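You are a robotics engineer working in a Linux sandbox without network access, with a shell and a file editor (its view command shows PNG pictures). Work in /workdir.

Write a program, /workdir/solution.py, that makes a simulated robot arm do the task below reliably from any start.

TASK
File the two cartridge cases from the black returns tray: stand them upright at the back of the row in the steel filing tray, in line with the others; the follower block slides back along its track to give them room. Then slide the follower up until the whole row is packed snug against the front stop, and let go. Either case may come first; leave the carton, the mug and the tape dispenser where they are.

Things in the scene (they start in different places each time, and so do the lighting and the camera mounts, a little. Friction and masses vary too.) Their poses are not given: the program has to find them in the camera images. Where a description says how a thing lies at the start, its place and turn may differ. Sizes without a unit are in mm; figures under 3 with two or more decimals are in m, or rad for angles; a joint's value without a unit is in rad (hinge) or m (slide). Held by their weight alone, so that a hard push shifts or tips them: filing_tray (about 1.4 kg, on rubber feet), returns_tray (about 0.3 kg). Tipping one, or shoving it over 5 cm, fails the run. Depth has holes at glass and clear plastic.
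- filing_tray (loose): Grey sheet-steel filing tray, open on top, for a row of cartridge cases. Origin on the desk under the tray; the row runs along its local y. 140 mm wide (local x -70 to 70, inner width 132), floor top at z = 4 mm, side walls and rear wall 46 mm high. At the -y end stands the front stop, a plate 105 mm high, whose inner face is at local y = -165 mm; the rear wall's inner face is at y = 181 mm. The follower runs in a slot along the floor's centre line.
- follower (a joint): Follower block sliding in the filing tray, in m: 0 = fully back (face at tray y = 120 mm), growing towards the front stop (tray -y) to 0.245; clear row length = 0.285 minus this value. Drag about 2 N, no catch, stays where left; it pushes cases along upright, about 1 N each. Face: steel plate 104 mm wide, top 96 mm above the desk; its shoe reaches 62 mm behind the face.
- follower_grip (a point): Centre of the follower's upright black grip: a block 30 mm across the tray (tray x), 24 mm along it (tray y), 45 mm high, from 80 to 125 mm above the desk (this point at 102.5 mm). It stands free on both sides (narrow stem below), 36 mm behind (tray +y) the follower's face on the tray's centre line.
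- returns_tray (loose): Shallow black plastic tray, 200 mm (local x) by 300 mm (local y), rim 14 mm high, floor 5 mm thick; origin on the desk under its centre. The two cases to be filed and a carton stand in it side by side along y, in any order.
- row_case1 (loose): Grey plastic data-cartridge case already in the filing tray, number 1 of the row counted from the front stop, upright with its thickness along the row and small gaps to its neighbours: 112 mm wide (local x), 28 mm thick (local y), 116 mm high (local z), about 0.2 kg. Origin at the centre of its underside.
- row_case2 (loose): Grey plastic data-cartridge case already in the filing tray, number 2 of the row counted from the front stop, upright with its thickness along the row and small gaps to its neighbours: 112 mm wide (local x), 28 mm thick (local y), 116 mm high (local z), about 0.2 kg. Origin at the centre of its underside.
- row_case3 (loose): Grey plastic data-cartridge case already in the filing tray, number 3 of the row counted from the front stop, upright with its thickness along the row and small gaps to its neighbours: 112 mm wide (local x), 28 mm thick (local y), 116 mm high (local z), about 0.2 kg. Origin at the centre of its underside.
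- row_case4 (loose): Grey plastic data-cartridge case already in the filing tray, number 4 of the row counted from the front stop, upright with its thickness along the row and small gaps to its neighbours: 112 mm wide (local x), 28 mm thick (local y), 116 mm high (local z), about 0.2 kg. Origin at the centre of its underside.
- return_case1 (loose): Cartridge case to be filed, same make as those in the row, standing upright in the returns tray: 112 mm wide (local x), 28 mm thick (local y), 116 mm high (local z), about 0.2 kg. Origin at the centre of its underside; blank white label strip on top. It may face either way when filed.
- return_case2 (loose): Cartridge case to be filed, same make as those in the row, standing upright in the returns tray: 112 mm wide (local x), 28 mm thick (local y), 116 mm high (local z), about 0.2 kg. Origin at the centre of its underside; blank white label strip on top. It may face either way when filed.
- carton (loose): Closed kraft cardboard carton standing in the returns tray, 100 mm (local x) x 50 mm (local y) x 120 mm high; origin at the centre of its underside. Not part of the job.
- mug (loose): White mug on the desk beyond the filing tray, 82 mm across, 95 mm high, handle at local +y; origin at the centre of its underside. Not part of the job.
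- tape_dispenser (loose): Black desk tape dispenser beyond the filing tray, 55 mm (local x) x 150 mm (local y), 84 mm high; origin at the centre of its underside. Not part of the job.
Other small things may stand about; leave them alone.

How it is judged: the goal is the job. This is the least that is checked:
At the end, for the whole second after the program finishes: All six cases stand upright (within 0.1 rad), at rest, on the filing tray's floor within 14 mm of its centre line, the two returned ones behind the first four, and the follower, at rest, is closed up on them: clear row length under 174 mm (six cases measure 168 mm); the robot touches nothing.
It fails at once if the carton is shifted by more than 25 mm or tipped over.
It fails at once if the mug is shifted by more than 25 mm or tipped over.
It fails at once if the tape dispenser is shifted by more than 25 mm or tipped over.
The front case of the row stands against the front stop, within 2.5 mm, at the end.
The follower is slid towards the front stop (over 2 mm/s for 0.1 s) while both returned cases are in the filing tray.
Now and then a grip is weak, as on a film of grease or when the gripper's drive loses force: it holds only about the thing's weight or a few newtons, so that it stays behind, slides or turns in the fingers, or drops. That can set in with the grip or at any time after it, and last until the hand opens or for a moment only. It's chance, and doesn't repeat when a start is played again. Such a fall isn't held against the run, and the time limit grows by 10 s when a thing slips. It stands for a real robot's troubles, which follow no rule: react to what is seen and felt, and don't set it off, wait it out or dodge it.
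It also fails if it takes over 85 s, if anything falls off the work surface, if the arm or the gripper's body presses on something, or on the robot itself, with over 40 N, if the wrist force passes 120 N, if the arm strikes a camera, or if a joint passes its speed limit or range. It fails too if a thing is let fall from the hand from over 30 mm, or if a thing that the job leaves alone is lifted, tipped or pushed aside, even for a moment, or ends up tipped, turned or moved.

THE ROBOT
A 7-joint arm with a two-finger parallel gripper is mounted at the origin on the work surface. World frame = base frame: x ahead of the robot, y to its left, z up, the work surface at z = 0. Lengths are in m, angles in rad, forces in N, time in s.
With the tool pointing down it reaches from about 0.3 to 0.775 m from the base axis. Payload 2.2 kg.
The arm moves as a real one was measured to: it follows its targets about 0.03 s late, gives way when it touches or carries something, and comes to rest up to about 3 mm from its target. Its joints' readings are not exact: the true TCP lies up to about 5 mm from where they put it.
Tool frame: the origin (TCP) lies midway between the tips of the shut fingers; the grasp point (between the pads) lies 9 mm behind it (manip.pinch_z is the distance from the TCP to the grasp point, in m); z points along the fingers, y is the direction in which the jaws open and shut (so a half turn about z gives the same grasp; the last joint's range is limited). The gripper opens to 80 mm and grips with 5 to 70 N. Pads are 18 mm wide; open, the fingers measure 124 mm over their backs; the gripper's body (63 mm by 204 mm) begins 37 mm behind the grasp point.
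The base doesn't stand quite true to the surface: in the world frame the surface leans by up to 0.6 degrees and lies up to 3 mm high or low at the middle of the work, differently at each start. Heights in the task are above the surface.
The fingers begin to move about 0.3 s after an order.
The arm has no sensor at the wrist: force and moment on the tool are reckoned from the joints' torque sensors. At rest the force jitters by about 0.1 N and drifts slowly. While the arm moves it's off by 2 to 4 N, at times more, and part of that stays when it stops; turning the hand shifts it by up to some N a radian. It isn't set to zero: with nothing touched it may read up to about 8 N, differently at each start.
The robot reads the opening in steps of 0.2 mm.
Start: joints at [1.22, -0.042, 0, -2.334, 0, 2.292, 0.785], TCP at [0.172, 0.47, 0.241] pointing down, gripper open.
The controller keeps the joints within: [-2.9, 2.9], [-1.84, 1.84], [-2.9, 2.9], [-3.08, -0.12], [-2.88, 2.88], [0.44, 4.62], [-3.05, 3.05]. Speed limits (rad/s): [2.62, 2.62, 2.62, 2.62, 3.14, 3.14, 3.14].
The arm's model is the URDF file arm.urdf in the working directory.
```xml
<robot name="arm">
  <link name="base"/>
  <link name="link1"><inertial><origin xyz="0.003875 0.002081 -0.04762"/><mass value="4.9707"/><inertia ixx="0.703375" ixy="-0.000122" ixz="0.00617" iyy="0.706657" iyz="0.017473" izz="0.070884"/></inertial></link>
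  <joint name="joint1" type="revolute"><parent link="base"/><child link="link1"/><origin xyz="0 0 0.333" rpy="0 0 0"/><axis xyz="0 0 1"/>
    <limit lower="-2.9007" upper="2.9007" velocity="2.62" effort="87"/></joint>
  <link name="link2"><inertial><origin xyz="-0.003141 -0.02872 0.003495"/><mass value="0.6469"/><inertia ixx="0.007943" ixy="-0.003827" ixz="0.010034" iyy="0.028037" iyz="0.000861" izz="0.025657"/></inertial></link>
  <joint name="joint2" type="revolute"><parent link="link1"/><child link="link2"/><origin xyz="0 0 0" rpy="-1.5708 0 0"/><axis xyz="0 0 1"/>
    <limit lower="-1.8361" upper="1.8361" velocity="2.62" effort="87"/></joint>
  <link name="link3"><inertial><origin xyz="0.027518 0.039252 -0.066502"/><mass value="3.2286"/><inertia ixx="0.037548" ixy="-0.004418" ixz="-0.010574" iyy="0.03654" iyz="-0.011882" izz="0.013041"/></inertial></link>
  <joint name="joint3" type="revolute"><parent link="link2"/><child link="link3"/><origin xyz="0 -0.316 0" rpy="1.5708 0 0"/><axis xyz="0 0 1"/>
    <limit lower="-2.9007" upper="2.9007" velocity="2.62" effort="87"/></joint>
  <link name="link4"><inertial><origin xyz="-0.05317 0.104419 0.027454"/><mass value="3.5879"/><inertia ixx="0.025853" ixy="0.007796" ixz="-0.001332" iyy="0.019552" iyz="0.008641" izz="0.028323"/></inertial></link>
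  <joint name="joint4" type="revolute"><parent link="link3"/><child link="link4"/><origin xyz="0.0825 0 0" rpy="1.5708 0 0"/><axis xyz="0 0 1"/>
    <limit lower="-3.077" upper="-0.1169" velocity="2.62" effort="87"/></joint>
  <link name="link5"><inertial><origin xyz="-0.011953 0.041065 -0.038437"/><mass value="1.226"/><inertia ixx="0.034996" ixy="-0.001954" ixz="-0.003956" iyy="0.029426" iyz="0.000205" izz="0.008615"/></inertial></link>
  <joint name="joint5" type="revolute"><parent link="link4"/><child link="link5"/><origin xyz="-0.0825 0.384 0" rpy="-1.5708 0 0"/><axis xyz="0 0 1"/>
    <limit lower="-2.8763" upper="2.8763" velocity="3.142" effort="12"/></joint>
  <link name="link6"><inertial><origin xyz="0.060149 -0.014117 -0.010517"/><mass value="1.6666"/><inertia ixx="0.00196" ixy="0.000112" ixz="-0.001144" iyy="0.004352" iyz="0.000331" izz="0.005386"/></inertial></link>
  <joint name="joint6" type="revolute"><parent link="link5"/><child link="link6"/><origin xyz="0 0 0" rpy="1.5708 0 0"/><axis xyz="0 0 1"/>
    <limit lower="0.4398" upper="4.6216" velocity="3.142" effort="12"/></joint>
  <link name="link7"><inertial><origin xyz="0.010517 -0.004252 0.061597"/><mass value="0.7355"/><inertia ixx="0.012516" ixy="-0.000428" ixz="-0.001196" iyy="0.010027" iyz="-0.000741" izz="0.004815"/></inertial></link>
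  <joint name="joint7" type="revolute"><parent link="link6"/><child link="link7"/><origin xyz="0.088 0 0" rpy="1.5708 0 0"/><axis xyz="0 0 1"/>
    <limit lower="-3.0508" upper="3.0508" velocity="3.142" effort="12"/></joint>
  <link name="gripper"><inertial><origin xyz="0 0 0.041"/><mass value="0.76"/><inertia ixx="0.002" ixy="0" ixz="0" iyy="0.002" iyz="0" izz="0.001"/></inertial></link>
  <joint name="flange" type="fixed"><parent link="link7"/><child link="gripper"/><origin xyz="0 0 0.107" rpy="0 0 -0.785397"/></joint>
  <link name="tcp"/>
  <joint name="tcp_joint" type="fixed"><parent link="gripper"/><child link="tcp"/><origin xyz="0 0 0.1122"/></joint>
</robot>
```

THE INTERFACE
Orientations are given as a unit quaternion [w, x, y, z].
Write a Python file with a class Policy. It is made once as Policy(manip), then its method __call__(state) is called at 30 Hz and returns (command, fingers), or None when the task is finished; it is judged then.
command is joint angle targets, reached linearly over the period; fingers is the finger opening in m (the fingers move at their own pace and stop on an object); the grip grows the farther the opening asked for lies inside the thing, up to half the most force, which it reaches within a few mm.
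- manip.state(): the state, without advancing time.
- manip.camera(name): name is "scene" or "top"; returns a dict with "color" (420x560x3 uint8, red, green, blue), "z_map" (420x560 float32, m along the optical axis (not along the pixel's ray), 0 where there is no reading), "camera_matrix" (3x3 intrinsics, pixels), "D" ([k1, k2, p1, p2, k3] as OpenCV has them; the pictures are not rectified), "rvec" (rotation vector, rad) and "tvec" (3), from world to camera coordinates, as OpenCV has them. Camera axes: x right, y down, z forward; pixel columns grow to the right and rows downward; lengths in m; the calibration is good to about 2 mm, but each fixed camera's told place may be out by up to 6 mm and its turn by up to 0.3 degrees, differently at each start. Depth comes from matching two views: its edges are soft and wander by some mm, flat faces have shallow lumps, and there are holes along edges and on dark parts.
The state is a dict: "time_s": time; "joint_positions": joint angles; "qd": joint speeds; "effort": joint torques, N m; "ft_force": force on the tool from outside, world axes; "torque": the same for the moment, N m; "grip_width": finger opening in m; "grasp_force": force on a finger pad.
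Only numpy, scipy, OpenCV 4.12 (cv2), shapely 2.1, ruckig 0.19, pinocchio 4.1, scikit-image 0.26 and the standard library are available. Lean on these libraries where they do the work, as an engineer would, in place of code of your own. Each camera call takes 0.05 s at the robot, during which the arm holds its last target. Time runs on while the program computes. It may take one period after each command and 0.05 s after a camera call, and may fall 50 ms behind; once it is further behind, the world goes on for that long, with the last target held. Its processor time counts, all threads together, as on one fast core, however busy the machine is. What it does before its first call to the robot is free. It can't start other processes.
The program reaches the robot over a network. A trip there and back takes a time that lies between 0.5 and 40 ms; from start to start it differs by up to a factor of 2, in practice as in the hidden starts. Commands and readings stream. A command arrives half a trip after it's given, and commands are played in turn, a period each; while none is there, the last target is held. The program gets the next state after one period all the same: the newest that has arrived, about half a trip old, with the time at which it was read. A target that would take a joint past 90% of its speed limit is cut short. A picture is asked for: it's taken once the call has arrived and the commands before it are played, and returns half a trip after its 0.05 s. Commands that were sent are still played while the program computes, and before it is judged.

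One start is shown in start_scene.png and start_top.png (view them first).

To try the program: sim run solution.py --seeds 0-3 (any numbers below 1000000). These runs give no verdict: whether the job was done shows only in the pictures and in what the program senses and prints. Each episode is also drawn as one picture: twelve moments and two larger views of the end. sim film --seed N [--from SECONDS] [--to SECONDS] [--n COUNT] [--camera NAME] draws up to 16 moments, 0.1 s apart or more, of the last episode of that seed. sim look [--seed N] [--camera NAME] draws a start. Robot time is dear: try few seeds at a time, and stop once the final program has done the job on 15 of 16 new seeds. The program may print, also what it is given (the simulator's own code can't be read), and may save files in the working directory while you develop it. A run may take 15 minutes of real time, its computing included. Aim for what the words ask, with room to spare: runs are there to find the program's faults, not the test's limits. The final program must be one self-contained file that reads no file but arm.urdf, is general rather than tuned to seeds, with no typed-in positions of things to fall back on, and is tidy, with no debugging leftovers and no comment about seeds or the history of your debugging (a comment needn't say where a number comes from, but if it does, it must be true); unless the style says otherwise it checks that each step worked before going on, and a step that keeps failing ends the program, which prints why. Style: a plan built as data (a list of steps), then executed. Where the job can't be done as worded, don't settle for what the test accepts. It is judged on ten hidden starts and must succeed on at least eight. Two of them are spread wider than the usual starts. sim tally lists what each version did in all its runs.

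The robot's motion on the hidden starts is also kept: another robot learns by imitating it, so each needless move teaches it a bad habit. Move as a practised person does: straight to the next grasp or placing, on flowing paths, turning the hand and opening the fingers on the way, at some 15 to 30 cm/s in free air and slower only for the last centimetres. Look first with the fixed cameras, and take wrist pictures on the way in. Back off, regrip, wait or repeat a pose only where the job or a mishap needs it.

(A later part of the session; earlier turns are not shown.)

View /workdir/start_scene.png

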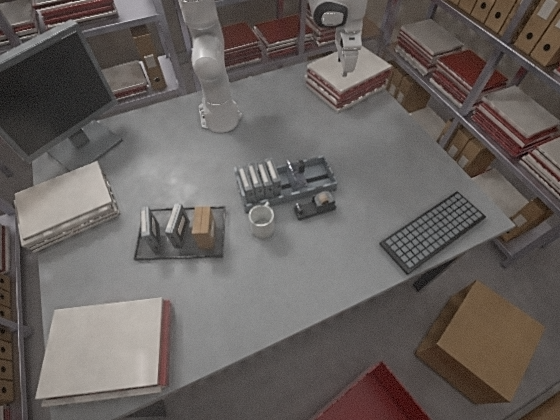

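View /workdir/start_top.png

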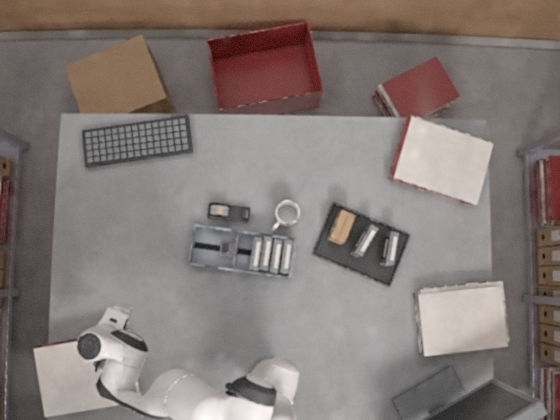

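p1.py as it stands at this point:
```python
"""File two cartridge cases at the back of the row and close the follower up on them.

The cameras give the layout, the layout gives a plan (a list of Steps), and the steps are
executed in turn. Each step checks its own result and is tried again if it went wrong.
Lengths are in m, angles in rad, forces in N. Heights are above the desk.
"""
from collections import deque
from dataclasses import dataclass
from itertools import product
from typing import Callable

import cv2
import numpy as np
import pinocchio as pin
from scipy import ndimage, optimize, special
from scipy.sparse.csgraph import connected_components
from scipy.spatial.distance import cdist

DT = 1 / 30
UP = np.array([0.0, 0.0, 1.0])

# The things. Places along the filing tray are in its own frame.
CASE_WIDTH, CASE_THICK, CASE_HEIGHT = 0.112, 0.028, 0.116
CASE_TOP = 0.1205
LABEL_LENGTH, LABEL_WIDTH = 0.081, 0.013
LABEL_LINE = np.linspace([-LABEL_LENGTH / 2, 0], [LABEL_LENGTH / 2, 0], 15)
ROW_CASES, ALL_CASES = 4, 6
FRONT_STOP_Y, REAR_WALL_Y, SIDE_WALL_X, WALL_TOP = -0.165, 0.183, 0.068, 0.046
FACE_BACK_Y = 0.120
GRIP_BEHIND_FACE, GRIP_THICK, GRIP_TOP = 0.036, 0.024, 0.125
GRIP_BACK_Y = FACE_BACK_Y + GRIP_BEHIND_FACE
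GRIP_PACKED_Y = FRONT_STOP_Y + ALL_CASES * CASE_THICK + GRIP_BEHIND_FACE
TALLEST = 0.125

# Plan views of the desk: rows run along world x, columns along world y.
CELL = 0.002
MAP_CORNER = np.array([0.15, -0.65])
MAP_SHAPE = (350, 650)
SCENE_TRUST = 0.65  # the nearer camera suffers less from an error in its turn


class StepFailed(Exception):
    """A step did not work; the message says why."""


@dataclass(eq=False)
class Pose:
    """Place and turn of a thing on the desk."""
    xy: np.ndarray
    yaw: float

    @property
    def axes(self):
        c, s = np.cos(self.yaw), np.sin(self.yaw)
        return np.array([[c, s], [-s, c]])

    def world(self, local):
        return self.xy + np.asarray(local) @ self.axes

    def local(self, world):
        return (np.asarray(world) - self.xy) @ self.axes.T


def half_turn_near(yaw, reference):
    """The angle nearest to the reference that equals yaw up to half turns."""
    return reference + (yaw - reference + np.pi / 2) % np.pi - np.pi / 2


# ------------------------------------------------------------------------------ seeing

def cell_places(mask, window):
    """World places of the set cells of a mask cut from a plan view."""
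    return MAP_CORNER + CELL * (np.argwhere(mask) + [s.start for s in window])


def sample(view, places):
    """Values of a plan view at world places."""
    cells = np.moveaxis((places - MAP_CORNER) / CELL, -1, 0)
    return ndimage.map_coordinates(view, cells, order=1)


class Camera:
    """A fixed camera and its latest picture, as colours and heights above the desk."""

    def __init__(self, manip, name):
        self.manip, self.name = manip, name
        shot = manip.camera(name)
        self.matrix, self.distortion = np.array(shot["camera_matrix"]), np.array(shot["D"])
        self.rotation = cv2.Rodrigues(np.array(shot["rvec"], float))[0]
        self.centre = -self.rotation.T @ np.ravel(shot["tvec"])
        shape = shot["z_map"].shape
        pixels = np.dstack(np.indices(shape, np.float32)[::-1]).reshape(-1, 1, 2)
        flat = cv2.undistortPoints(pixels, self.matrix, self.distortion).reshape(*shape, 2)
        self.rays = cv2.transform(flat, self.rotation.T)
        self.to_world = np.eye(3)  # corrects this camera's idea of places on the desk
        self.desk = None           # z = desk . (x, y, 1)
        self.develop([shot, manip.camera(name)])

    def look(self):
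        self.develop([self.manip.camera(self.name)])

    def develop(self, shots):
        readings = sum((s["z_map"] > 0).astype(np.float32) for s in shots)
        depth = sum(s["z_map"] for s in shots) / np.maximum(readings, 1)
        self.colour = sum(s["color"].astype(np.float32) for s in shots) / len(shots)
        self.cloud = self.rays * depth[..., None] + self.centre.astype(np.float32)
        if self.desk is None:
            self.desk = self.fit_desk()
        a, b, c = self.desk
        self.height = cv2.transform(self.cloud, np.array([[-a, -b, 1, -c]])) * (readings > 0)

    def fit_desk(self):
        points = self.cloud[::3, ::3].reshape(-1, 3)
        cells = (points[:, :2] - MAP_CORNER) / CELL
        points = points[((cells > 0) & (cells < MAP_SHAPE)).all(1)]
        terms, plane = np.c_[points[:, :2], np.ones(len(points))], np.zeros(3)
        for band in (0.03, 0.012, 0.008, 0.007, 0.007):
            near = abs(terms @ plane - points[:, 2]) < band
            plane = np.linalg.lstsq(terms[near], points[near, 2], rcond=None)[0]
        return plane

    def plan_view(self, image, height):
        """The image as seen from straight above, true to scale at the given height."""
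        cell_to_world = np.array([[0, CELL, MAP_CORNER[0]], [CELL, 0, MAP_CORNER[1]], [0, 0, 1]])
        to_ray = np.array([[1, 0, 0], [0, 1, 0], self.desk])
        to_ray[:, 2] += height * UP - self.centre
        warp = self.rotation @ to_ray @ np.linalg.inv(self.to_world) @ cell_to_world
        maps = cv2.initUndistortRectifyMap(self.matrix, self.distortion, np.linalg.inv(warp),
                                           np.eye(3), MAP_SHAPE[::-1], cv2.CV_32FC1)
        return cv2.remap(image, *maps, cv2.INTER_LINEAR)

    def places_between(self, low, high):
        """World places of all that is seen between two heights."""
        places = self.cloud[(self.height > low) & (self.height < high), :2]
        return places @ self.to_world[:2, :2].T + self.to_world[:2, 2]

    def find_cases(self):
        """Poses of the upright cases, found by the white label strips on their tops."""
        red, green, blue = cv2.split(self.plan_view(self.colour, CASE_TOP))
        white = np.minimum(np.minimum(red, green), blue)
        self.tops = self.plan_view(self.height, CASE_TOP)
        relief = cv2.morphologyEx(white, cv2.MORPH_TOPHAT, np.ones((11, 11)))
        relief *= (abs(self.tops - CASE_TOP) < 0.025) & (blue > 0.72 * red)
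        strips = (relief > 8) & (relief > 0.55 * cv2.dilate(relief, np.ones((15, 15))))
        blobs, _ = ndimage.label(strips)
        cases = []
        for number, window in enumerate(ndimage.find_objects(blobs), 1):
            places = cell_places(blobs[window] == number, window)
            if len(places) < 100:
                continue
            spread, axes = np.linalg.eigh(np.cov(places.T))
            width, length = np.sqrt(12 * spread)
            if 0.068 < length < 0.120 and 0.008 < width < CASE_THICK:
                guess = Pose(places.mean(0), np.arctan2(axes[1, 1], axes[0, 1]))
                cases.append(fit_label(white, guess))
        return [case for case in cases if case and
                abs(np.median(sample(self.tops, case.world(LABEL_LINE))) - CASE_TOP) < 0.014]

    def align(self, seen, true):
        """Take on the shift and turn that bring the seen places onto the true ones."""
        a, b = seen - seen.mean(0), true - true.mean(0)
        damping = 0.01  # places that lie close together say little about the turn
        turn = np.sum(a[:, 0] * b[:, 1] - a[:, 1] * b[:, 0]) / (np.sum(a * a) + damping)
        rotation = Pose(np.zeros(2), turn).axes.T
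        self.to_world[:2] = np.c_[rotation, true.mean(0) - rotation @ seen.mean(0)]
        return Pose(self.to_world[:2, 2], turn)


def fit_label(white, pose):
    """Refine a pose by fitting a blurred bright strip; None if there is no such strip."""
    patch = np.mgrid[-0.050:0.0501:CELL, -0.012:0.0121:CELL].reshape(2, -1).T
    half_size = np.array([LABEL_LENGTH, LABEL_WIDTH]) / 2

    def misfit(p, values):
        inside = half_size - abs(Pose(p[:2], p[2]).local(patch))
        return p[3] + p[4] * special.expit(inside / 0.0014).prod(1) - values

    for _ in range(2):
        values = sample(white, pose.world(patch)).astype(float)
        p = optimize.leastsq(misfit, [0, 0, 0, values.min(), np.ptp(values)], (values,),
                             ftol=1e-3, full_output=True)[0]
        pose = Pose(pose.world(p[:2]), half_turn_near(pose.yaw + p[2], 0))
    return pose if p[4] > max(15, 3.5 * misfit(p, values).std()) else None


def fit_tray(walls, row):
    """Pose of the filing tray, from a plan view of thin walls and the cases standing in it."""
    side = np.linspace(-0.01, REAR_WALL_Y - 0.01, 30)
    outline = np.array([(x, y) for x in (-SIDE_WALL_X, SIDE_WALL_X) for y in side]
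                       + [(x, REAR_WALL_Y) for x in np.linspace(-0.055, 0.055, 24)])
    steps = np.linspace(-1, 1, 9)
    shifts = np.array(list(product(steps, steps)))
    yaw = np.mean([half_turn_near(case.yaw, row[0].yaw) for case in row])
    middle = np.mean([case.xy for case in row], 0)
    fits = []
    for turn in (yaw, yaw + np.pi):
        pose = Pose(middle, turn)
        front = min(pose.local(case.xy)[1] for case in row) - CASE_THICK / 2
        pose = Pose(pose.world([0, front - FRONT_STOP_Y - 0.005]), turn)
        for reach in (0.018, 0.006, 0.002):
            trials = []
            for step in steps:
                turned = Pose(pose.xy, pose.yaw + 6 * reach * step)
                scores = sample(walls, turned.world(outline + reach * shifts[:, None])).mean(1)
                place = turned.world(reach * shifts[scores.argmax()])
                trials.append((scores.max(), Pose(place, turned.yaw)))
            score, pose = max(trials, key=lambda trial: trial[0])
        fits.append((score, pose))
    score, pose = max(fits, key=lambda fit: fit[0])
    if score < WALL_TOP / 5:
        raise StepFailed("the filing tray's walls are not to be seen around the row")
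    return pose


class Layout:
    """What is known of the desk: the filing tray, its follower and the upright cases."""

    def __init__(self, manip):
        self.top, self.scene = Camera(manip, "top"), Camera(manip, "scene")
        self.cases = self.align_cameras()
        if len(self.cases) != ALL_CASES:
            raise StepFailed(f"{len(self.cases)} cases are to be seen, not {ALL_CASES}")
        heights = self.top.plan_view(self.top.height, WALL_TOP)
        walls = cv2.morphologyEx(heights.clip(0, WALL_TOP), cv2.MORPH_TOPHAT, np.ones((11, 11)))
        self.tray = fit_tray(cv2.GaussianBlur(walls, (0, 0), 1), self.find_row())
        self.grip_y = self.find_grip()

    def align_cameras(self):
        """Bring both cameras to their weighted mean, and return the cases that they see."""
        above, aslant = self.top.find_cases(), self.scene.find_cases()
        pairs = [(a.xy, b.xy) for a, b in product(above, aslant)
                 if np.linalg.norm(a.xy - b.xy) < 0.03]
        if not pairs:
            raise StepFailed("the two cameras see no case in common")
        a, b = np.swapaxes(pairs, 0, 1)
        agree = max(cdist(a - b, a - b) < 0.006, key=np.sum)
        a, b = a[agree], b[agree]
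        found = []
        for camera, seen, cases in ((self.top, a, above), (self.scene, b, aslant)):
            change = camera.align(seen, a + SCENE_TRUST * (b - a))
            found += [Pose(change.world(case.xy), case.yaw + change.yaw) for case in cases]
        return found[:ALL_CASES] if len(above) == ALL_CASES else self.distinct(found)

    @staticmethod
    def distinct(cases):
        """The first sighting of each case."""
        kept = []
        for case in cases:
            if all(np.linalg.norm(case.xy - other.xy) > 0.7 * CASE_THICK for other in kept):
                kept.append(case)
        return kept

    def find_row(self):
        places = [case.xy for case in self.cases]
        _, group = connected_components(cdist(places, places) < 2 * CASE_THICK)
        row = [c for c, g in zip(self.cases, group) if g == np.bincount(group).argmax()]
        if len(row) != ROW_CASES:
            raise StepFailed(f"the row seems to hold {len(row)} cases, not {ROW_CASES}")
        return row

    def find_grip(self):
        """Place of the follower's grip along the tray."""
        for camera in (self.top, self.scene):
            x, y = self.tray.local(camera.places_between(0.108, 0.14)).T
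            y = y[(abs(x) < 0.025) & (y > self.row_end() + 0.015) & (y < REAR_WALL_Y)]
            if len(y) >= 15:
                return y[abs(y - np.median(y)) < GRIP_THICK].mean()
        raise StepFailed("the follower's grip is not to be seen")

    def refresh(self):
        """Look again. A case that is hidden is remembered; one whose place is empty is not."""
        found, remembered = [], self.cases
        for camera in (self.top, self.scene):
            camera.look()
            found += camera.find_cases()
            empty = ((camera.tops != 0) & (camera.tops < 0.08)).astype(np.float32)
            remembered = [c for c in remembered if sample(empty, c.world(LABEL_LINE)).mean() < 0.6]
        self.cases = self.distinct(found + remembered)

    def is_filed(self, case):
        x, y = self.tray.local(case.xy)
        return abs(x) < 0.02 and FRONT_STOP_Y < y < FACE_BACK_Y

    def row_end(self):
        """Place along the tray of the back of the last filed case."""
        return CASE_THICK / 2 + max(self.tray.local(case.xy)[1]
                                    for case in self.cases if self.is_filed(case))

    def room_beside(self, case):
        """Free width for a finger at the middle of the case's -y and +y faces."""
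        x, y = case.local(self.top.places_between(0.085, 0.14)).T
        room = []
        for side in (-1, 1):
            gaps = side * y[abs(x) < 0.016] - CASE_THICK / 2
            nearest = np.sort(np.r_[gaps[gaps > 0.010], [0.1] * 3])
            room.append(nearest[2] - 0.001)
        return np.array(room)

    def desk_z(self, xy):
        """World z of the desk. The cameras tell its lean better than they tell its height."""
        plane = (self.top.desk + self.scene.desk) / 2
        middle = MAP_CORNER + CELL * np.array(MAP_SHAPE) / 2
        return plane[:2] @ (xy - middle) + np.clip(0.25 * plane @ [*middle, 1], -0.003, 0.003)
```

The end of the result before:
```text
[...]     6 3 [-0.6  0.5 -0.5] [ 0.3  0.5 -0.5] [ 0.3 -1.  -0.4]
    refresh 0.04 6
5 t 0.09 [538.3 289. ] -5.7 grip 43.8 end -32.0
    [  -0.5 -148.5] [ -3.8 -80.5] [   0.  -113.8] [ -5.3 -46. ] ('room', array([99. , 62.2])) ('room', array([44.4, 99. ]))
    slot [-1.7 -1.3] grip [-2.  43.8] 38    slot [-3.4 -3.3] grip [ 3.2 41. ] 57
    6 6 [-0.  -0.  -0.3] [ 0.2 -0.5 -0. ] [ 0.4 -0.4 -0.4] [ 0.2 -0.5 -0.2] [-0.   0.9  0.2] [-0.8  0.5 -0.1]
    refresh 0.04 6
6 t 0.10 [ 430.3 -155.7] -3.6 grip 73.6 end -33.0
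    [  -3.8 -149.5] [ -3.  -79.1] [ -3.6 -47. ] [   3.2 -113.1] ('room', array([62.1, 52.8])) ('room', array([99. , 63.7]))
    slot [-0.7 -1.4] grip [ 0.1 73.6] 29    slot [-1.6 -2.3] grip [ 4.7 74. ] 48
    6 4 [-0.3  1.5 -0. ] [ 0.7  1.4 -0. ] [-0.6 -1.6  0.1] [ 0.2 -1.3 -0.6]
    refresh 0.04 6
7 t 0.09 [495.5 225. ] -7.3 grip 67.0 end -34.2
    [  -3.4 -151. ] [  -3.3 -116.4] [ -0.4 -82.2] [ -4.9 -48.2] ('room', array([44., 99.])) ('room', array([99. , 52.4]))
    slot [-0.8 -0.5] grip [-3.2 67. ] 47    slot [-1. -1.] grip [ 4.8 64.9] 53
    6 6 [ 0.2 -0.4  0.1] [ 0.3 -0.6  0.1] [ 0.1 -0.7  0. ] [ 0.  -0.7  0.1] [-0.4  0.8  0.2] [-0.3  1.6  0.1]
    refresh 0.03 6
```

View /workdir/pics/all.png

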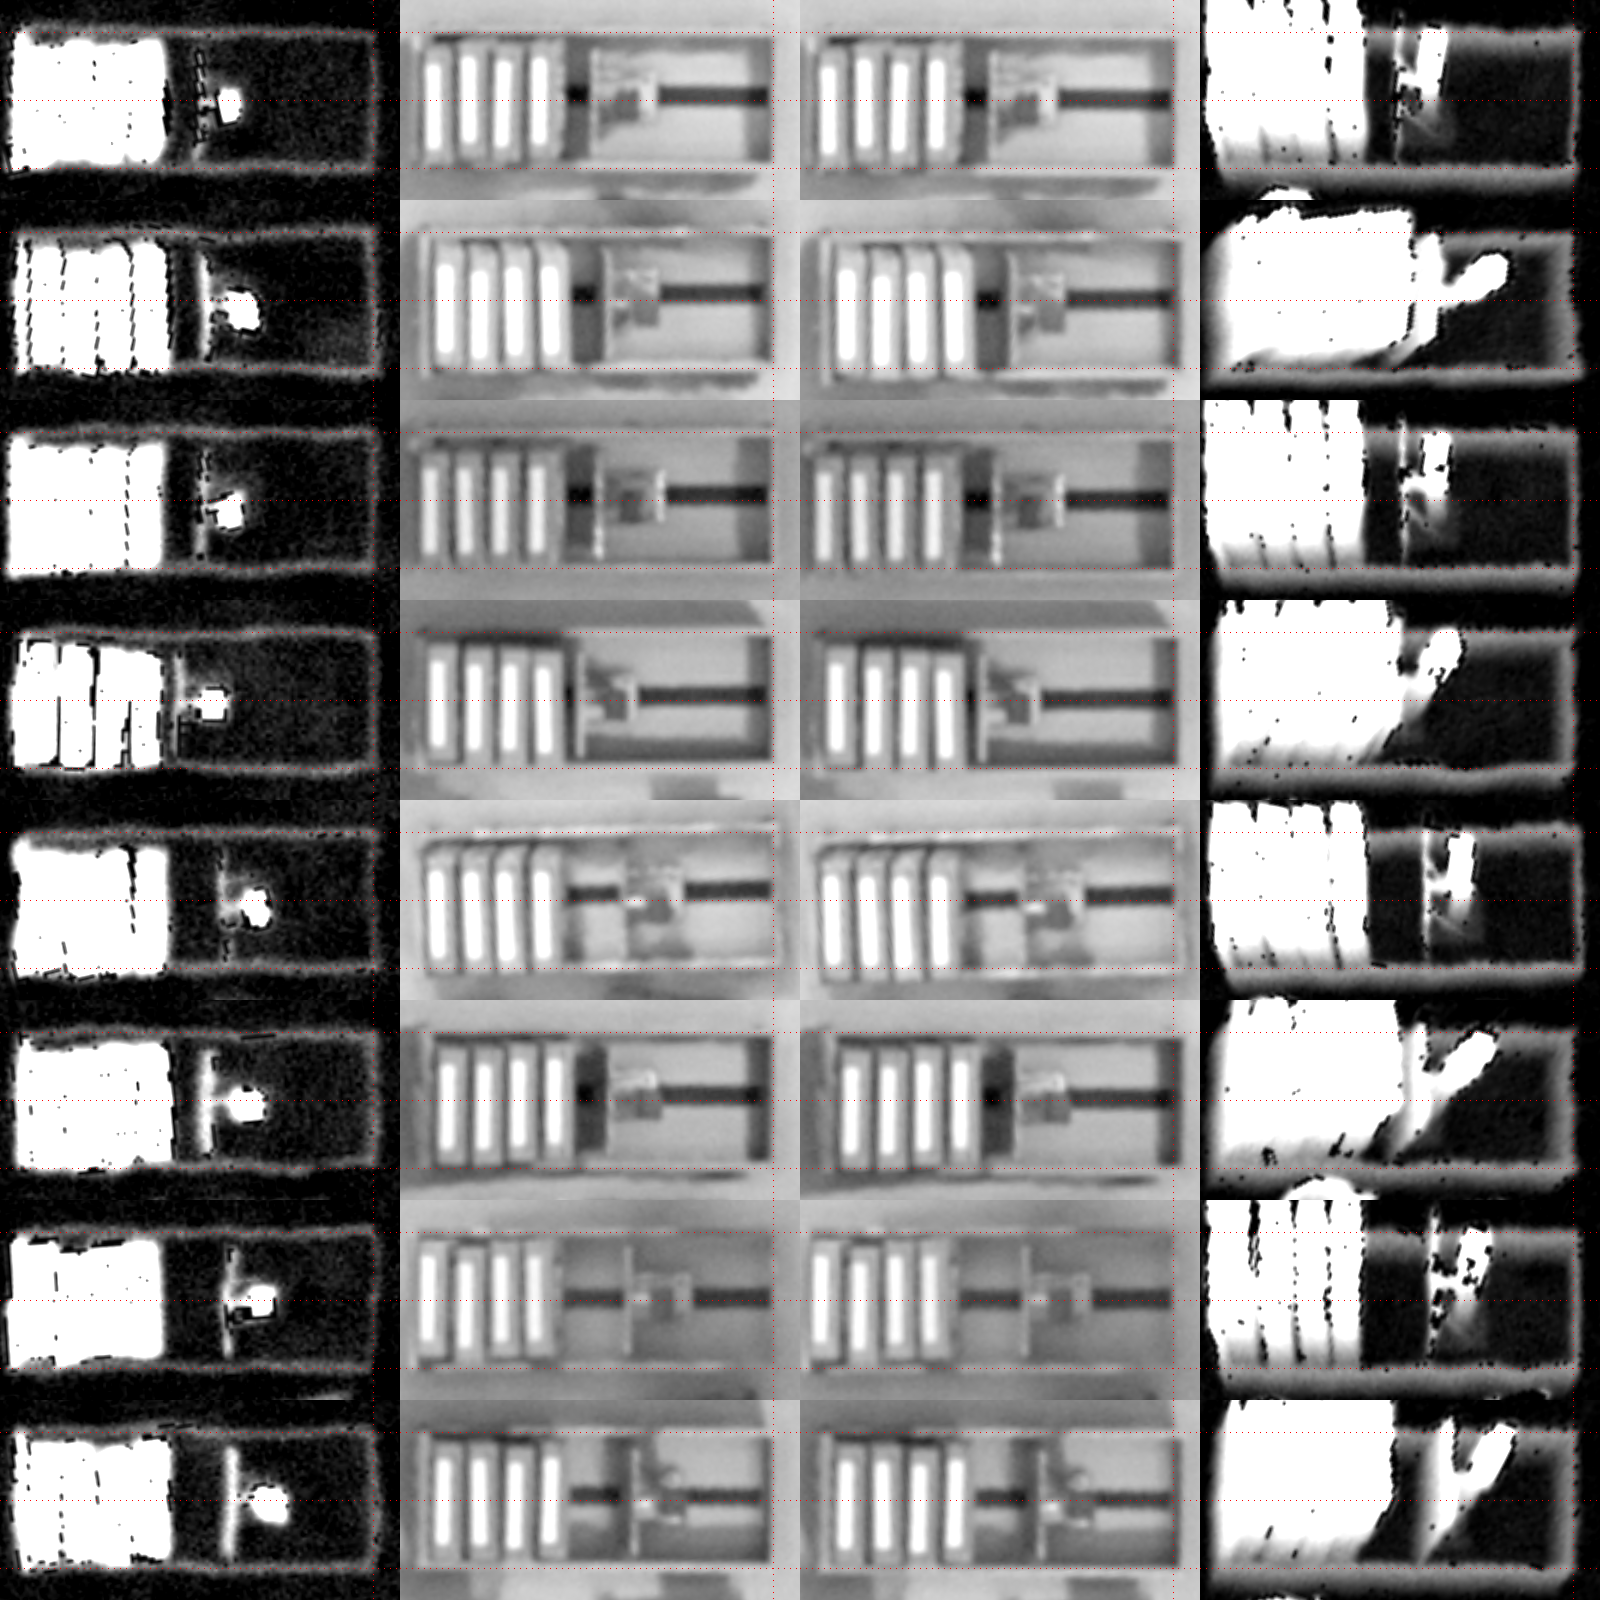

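```bash
cd /workdir; python3 - <<'E'
s=open('p1.py').read()
s=s.replace('''        inside = half_size - abs(Pose(p[:2], p[2]).local(patch))
        return p[3] + p[4] * special.expit(inside / 0.0014).prod(1) - values
''','''        local = Pose(p[:2], p[2]).local(patch)
        strip = special.expit((half_size - abs(local)) / 0.0014).prod(1)
        return np.polyval(p[4:], patch[:, 1] / 0.012) + p[3] * strip - values
''').replace("[0, 0, 0, values.min(), np.ptp(values)]","[0, 0, 0, np.ptp(values), 0, 0, values.min()]").replace("p[4] > max(15, 3.5 *","p[3] > max(15, 4 *")
s=s.replace('''class Layout:''','''def refine_tray(tray, floor, row, grip_y):
    """Depth edges wander, so true up the pose on the dark slot in the floor and on the row."""
    across = np.linspace(-0.02, 0.02, 41)
    row = np.array([tray.local(case.xy) for case in row])
    centres = [row.mean(0)]
    for y in np.arange(grip_y + 0.05, REAR_WALL_Y - 0.015, 0.008):
        shade = sample(floor, tray.world([(x, y) for x in across]))
        beside = min(shade[:5].mean(), shade[-5:].mean())
        dark = np.maximum((beside + shade.min()) / 2 - shade, 0)
        if shade.min() < 0.8 * beside:
            centres.append((dark @ across / dark.sum(), y))
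    x, y = np.transpose(centres)
    slope, shift = np.polyfit(y, x, 1) if len(centres) > 2 else (0, 0)
    front_gap = row[:, 1].min() - CASE_THICK / 2 - FRONT_STOP_Y
    excess = front_gap - np.clip(front_gap, 0.001, 0.004)
    return Pose(tray.world([shift, np.clip(excess, -0.003, 0.003)]), tray.yaw - slope)


class Layout:''')
s=s.replace('''        self.tray = fit_tray(cv2.GaussianBlur(walls, (0, 0), 1), self.find_row())
''','''        floor = self.top.plan_view(self.top.colour, TRAY_FLOOR)[..., 1]
        row = self.find_row()
        self.tray = fit_tray(cv2.GaussianBlur(walls, (0, 0), 1), row)
        self.tray = refine_tray(self.tray, floor, row, self.find_grip())
''').replace("FACE_BACK_Y = 0.120","TRAY_FLOOR, FACE_BACK_Y = 0.004, 0.120")
open('p1.py','w').write(s)
E
OMP_NUM_THREADS=1 OPENBLAS_NUM_THREADS=1 python3 t1.py
cat > p2.py <<'E'

# ------------------------------------------------------------------------------ moving
# A hand pose is (x, y, z, yaw): the TCP's place, pointing down, and the turn of the tool's x.

FREE_SPEED, NEAR_SPEED, SLIDE_SPEED, TOUCH_SPEED = 0.29, 0.09, 0.11, 0.022
ACCELERATION, TURN_SPEED = 1.1, 1.4
ARC_RISE, ARC_RUN = 0.04, 0.12
FINGER_DELAY = 0.3


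def line(start, end):
    return np.linspace(start, end, int(np.linalg.norm((end - start)[:3]) / 0.001) + 3)


def arch(start, goal, clear_z):
    """Path that rises straight to clear_z, arcs over, turning the hand, and comes straight down."""
    run = goal[:2] - start[:2]
    distance = max(np.linalg.norm(run), 1e-6)
    apex = max(clear_z + min(ARC_RISE, distance / 3), start[2])
    share = min(0.5, ARC_RUN / distance)
    t = np.linspace(0, np.pi / 2, 120)
    low = max(clear_z, start[2])
    progress = np.r_[share * (1 - np.cos(t)), np.linspace(share, 1 - share, 120),
                     1 - share * (1 - np.sin(t))]
    z = np.r_[low + (apex - low) * np.sin(t), np.full(120, apex),
              clear_z + (apex - clear_z) * np.cos(t)]
    yaw = start[3] + (goal[3] - start[3]) * progress
    over = np.c_[start[:2] + progress[:, None] * run, z, yaw]
    return np.vstack([line(start, over[0]), over, line(over[-1], goal)])


def pace(path, speed, slow_zones=()):
    """Hand poses along a path, one a period. A slow zone is (length before the end, speed)."""
    path = path[np.r_[True, np.linalg.norm(np.diff(path[:, :3], axis=0), axis=1) > 1e-7]]
    if len(path) < 3:
        return path[-1:]
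    moves = np.diff(path, axis=0)
    ds = np.linalg.norm(moves[:, :3], axis=1)
    s = np.r_[0, np.cumsum(ds)]
    bend = np.linalg.norm(np.diff(moves[:, :3] / ds[:, None], axis=0), axis=1) / ds[1:]
    v = np.minimum(np.sqrt(1.5 * ACCELERATION / (bend + 1e-9)),
                   TURN_SPEED * ds[1:] / (abs(moves[1:, 3]) + 1e-12))
    v = np.r_[0, np.minimum(v, speed), 0]
    for length, limit in slow_zones:
        v = np.where(s > s[-1] - length, np.minimum(v, limit), v)
    gain = 2 * ACCELERATION * s
    v = np.sqrt(np.minimum(np.minimum.accumulate(v ** 2 - gain) + gain,
                           np.minimum.accumulate((v ** 2 + gain)[::-1])[::-1] - gain).clip(0))
    t = np.r_[0, np.cumsum(2 * ds / (v[1:] + v[:-1]))]
    ticks = np.arange(0, t[-1] + 2 * DT, DT)
    poses = np.transpose([np.interp(ticks, t, column) for column in path.T])
    return ndimage.uniform_filter1d(poses, 3, axis=0, mode="nearest")


class Arm:
    """Kinematics, senses and moves. Moves are generators of (joint targets, finger opening)."""

    def __init__(self):
        self.model = pin.buildModelFromUrdf("arm.urdf")
        self.data = self.model.createData()
        self.tcp = self.model.getFrameId("tcp")
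        self.forces = deque(maxlen=12)
        self.q = self.target = self.fingers = None

    def frame(self, q):
        pin.framesForwardKinematics(self.model, self.data, q)
        return self.data.oMf[self.tcp]

    def sense(self, state):
        q = np.array(state["joint_positions"])
        frame = self.frame(q)
        self.pose = np.r_[frame.translation, np.arctan2(frame.rotation[1, 0], frame.rotation[0, 0])]
        self.width, self.squeeze = state["grip_width"], state["grasp_force"]
        self.forces.append(np.r_[state["ft_force"], state["torque"]])
        if self.q is None:
            self.q, self.target, self.fingers = q, self.pose, 0.08

    def command(self, pose):
        """Solve the joints for a hand pose, keeping the elbow in the upright plane."""
        rotation = pin.rpy.rpyToMatrix(np.pi, 0, pose[3])
        q = self.q.copy()
        for _ in range(4):
            frame = self.frame(q)
            error = np.r_[pose[:3] - frame.translation, pin.log3(rotation @ frame.rotation.T)]
            jacobian = pin.computeFrameJacobian(self.model, self.data, q, self.tcp,
                                                pin.LOCAL_WORLD_ALIGNED)
            jacobian[:, 2] = 0
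            q += jacobian.T @ np.linalg.solve(jacobian @ jacobian.T + 1e-4 * np.eye(6), error)
        q = np.clip(q, self.model.lowerPositionLimit + 0.05, self.model.upperPositionLimit - 0.05)
        haste = np.max(abs(q - self.q) / (0.8 * DT * self.model.velocityLimit))
        self.q, self.target = self.q + (q - self.q) / max(haste, 1), pose
        return self.q, self.fingers

    def hold(self, seconds):
        for _ in range(round(seconds / DT)):
            yield self.q, self.fingers

    def follow(self, poses, stop=None, fingers_at_end=None):
        """Play the poses until stop() holds; returns whether it did. Fingers are ordered early
        enough to start moving as the hand arrives."""
        for i, pose in enumerate(poses):
            if stop and stop():
                return True
            if fingers_at_end is not None and (len(poses) - i) * DT < FINGER_DELAY - 2 * DT:
                self.fingers = fingers_at_end
            yield self.command(pose)
        return False

    def shift(self, by, speed=FREE_SPEED):
        yield from self.follow(pace(line(self.target, self.target + np.r_[by, 0]), speed))

    def jolt(self):
        """Recent change of force and moment, which is free of the readings' slow errors."""
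        return self.forces[-1] - np.median(list(self.forces)[:5], axis=0)

E
cat > p3.py <<'E'
class Policy:
    def __init__(s,manip):
        s.arm=Arm(); s.L=Layout(manip); s.off=np.zeros(2); s.g=s.run(); s.phase=''
    def hp(s,xy,h,yaw): return np.r_[xy+s.off,s.L.desk_z(xy)+h,half_turn_near(yaw,0)]
    def run(s):
        a,L=s.arm,s.L;T=L.tray;ay=np.r_[T.axes[1],0]
        def grip(y,front):
            a.fingers=GRIP_THICK+front+.014
            g=s.hp(T.world([0,y+(.014-front)/2]),.106,T.yaw);s.phase='togrip'
            yield from a.follow(pace(arch(a.target,g,g[2]+.034),FREE_SPEED,[(.028,NEAR_SPEED)]),fingers_at_end=0)
            s.phase='close';yield from a.hold(.5)
        def slide(y,sg,lim):
            g=s.hp(T.world([0,y+sg*.014]),.106,T.yaw);f0=a.forces[-1][:3];s.phase='slide'
            r=yield from a.follow(pace(line(a.target,g),SLIDE_SPEED,[(.026,TOUCH_SPEED)]),stop=lambda:-sg*(a.forces[-1][:3]-f0)@ay>lim)
            s.phase='rel';a.fingers=.031
            yield from a.hold(.2)
            e=T.local(a.pose[:2]-s.off)[1]-y;print('slide',r,e)
            if sg>0:s.off=s.off+e*ay[:2]
            yield from a.shift(ay*((a.pose-a.target)[:3]@ay))
            yield from a.hold(.2)
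        yield from grip(L.grip_y,min(.013,(L.grip_y-.012-L.row_end()-.014)/2))
        yield from slide(GRIP_BACK_Y,1,10)
        end=L.row_end();gap=(FACE_BACK_Y-end-.056+.012)/3
        for i,c in enumerate([c for c in L.cases if not L.is_filed(c)]):
            cl=np.clip((L.room_beside(c)-.017)/2,.004,.013);g=s.hp(c.world([0,(cl[1]-cl[0])/2]),.121-.024,c.yaw);s.phase='tocase'
            def op():
                if a.pose[2]>.11 and a.fingers>0:a.fingers=.028+cl.sum()
            yield from a.follow(pace(arch(a.target,g,.145),FREE_SPEED,[(.03,NEAR_SPEED)]),stop=op,fingers_at_end=0)
            s.phase='close';yield from a.hold(.5)
            y=end+gap+.014+i*(gap+.028);print('want',y)
            g=s.hp(T.world([0,y]),.120-.024-.01,T.yaw);s.phase='carry'
            r=yield from a.follow(pace(arch(a.target,g,.235),FREE_SPEED,[(.06,NEAR_SPEED),(.017,TOUCH_SPEED)]),stop=lambda:a.pose[2]<.15 and np.linalg.norm(a.pose[:2]-g[:2])<.01 and a.jolt()[2]>7)
            s.phase='rel';a.fingers=.038;print('placed',r,a.pose[2]-g[2]-.01)
            yield from a.hold(.5)
        yield from grip(GRIP_BACK_Y,.01)
        L.refresh();print([T.local(c.xy).round(4) for c in L.cases])
        yield from slide(GRIP_PACKED_Y,-1,17)
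        yield from a.shift(.1*UP)
        L.refresh();print([T.local(c.xy).round(4) for c in L.cases],L.find_grip())
    def __call__(s,st):
        s.arm.sense(st);return next(s.g,None)
E
cat > logwrap.py <<'E'

import pickle as _pk
_P=Policy
class _M:
    def __init__(s,m): s.m=m;s.fr={'top':[],'scene':[]}
    def camera(s,n): f=s.m.camera(n);s.fr[n].append(f);return f
    def state(s): return s.m.state()
class Policy(_P):
    def __init__(s,m):
        s._m=_M(m);s._log=[];_P.__init__(s,s._m)
    def __call__(s,st):
        r=_P.__call__(s,st)
        s._log.append((st['time_s'],getattr(s,'phase',''),s.arm.target.copy(),s.arm.pose.copy(),s.arm.forces[-1],s.arm.fingers,st['grip_width'],st['grasp_force']))
        if r is None:
            k="%08d"%int(abs(s._m.fr['top'][0]['tvec'][0])*1e8%1e8);print('LOG',k)
            _pk.dump((s._m.fr,s._log),open(f'data/log_{k}.pkl','wb'))
        return r
E
cat > plot.py <<'E'
import pickle,sys,numpy as np,cv2
fr,log=pickle.load(open(f'data/log_{sys.argv[1]}.pkl','rb'))
if len(sys.argv)>2: log=[l for l in log if float(sys.argv[2])<=l[0]<=float(sys.argv[3])]
t=np.array([l[0] for l in log]);tg,p,F=[np.array([l[i] for l in log]) for i in (2,3,4)];g=np.array([l[5:] for l in log])
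W=1900;ims=[]
d=np.vstack([tg[:1],tg[:1],tg[:-2]])
for nm,Y in (('pos',(p[:,:3]-[.4,0,0])*1e3),('err(2 late)',((p-d)[:,:3]*1e3).clip(-8,8)),('F',F[:,:3]-F[0,:3]),('M',F[:,3:]-F[0,3:]),('grip',g*[1e3,1e3,1])):
    im=np.full((270,W,3),255,np.uint8);lo,hi=Y.min(),Y.max();X=(t-t[0])/(t[-1]-t[0])*(W-60)+50
    for v in np.linspace(lo,hi,9):
        y=int(260-(v-lo)/(hi-lo)*245);cv2.line(im,(50,y),(W,y),(225,)*3);cv2.putText(im,'%.1f'%v,(0,y),0,.4,(0,0,0))
    for s in range(int(t[0])+1,int(t[-1])+1):
        x=int(np.interp(s,t,X));cv2.line(im,(x,0),(x,270),(225,)*3);cv2.putText(im,str(s),(x,268),0,.4,(0,0,0))
    for k,c in enumerate(((0,0,255),(0,160,0),(255,0,0))): cv2.polylines(im,[np.c_[X,260-(Y[:,k]-lo)/(hi-lo)*245].astype(np.int32)],False,c,1,cv2.LINE_AA)
    for i in range(1,len(log)):
        if log[i][1]!=log[i-1][1]: cv2.line(im,(int(X[i]),0),(int(X[i]),270),(150,)*3);cv2.putText(im,log[i][1],(int(X[i]),25),0,.4,(0,0,0))
    cv2.putText(im,nm,(60,12),0,.5,(0,0,0));ims.append(im)
cv2.imwrite('pics/plot.png',np.vstack(ims))
E
cat p1.py p2.py p3.py logwrap.py > dev.py; sim run dev.py --seeds 0; python3 plot.py 00252352
```

```text
0 t 0.12 [ 491.5 -110.6] -14.5 grip 37.3 end -33.1
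    [   4.6 -148.1] [  -2.9 -114.6] [  0.8 -81.9] [ -2.6 -47.1] ('room', array([49.3, 52.8])) ('room', array([99. , 44.2]))
    slot [ 0. -0.] grip [ 2.1 37.3] 36    slot [-1.7 -2.7] grip [ 4.2 39.5] 58
    6 6 [ 0.   0.2 -0.1] [-0.4  0.3 -0.3] [ 0.2  0.1 -0.7] [ 0.2 -0.3 -0.5] [-0.  -0.1  0.5] [ 0.8 -0.2 -0.6]
    refresh 0.05 6
1 t 0.15 [570.7 262.5] 13.0 grip 43.8 end -33.5
    [ -0.7 -47.5] ('room', array([99. , 55.9])) [ -0.  -81.9] [   3.2 -115.3] [  -2.9 -148. ] ('room', array([46.8, 71.1]))
    slot [ 0.1 -0. ] grip [ 2.5 43.8] 46    slot [3.8 4.8] grip [ 8.4 42.6] 53
    6 3 [-0.6 -0.7  0.2] [0.3 0.2 0.4] [-0.5  0.3  0.4]
    refresh 0.06 6
2 t 0.12 [ 550.3 -133.4] -11.6 grip 41.4 end -33.4
    [   0.2 -150. ] [   0.5 -116.6] [  0.2 -82.6] [ -0.7 -47.4] ('room', array([31.1, 56.4])) ('room', array([99. , 27.1]))
    slot [-0.   0.1] grip [ 2.  41.4] 31    slot [-1.1 -1. ] grip [ 2.8 43.9] 59
    6 6 [ 0.3  0.  -0.1] [-0.   0.1  0.1] [-0.3  0.1 -0.2] [ 0.  -0.3 -0.3] [-0.  -0.4 -0. ] [ 0.1  0.5 -0.3]
    refresh 0.05 6
3 t 0.12 [509.7 103.9] 2.5 grip 18.5 end -34.3
    ('room', array([99. , 53.3])) ('room', array([43.6, 99. ])) [  -3.7 -150. ] [  0.3 -81.3] [  -0.2 -115.2] [  3.4 -48.3]
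    slot [-0.   0.1] grip [-1.8 18.5] 34    slot [-0.6 -0.4] grip [ 2.1 19.3] 51
    6 6 [-0.3 -1.5 -0.5] [-0.3 -0.6  0.2] [0.2 0.5 0.3] [-0.2  0.3 -0.1] [0.2 0.6 0.2] [0.1 0.8 0.3]
    refresh 0.05 6
4 t 0.12 [ 586.1 -121.4] -11.4 grip 63.7 end -32.7
    ('room', array([44.8, 63.7])) ('room', array([50.3, 99. ])) [  -3.4 -147. ] [  -0.6 -113.6] [  2.2 -81.9] [  1.6 -46.7]
    slot [-0.4  0.1] grip [ 1.3 63.7] 33    slot [-0.1  0.4] grip [ 5.3 64.3] 54
    6 3 [-0.5  0.5 -0.4] [ 0.3  0.5 -0.6] [ 0.3 -1.  -0.6]
    refresh 0.06 6
5 t 0.11 [536.1 289.3] -5.8 grip 43.8 end -33.7
    [   2.2 -150. ] [ -1.4 -81.9] [   2.6 -115.3] [ -3.1 -47.7] ('room', array([99. , 63.9])) ('room', array([42.4, 99. ]))
    slot [-0.1  0.1] grip [-0.1 43.8] 38    slot [-1.3 -1.5] grip [ 5.3 40.8] 57
    6 6 [-0.   0.1 -0.1] [ 0.1 -0.   0.2] [ 0.5  0.1 -0.4] [-0.1 -0.1  0. ] [0.4 0.3 0.3] [-0.8 -0.5 -0.1]
    refresh 0.05 6
6 t 0.12 [ 428.8 -155.6] -3.8 grip 73.7 end -34.1
    [  -1.9 -150. ] [ -1.2 -80.2] [ -2.  -48.1] [   5.1 -114.4] ('room', array([61. , 53.9])) ('room', array([99. , 64.4]))
    slot [ 0.6 -0.2] grip [ 1.5 73.7] 29    slot [-0.4 -1.1] grip [ 6.1 74. ] 48
    6 4 [-0.4  1.7 -0.1] [ 0.6  1.  -0. ] [-0.6 -1.7  0.1] [ 0.2 -1.  -0.6]
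    refresh 0.05 6
7 t 0.11 [493.3 223.8] -7.9 grip 68.6 end -33.7
    [   0.1 -150. ] [  -0.1 -115.9] [  2.4 -81.6] [ -2.5 -47.7] ('room', array([42.6, 99. ])) ('room', array([99. , 53.6]))
    slot [ 0.2 -0. ] grip [-1.8 68.6] 47    slot [ 0.  -0.3] grip [ 6.3 66.4] 53
    6 6 [0.2 0.  0.1] [ 0.3 -0.3  0.1] [ 0.  -0.6  0. ] [-0.1 -0.6  0. ] [-0.4  0.2  0.1] [-0.1  1.3  0.3]
    refresh 0.05 6
seed 0: ran (26.22 s, 0.06 s of it while the program computed)
  peaks (forces smoothed over 0.04 s; joint_speed as a share of its limit): {'wrist_N': 12.11, 'joint_speed': 0.29}
  printed:
    slide True 0.006025949525557767
    want 0.016960322209675298
    placed True 0.001406882988783659
    want 0.08148016110483763
    placed True 0.0011904506489909487
    [array([ 0.0027, -0.1468]), array([-0.0051, -0.1137]), array([-0.0026, -0.0808]), array([-0.0053, -0.0458]), array([-0.0109,  0.0199])]
    slide False -0.007443809914598566
    [array([ 0.0015, -0.1583]), array([-0.0053, -0.1299]), array([-0.0013, -0.1021]), array([-0.0037, -0.0745]), array([-0.0091, -0.0466]), array([-0.0056, -0.0107])] 0.035806572623399396
    LOG 00252352
seed 0 drawn, picture: /workdir/pics/film_9_0.png
1 run
```

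View /workdir/pics/film_9_0.png

View /workdir/pics/plot.png

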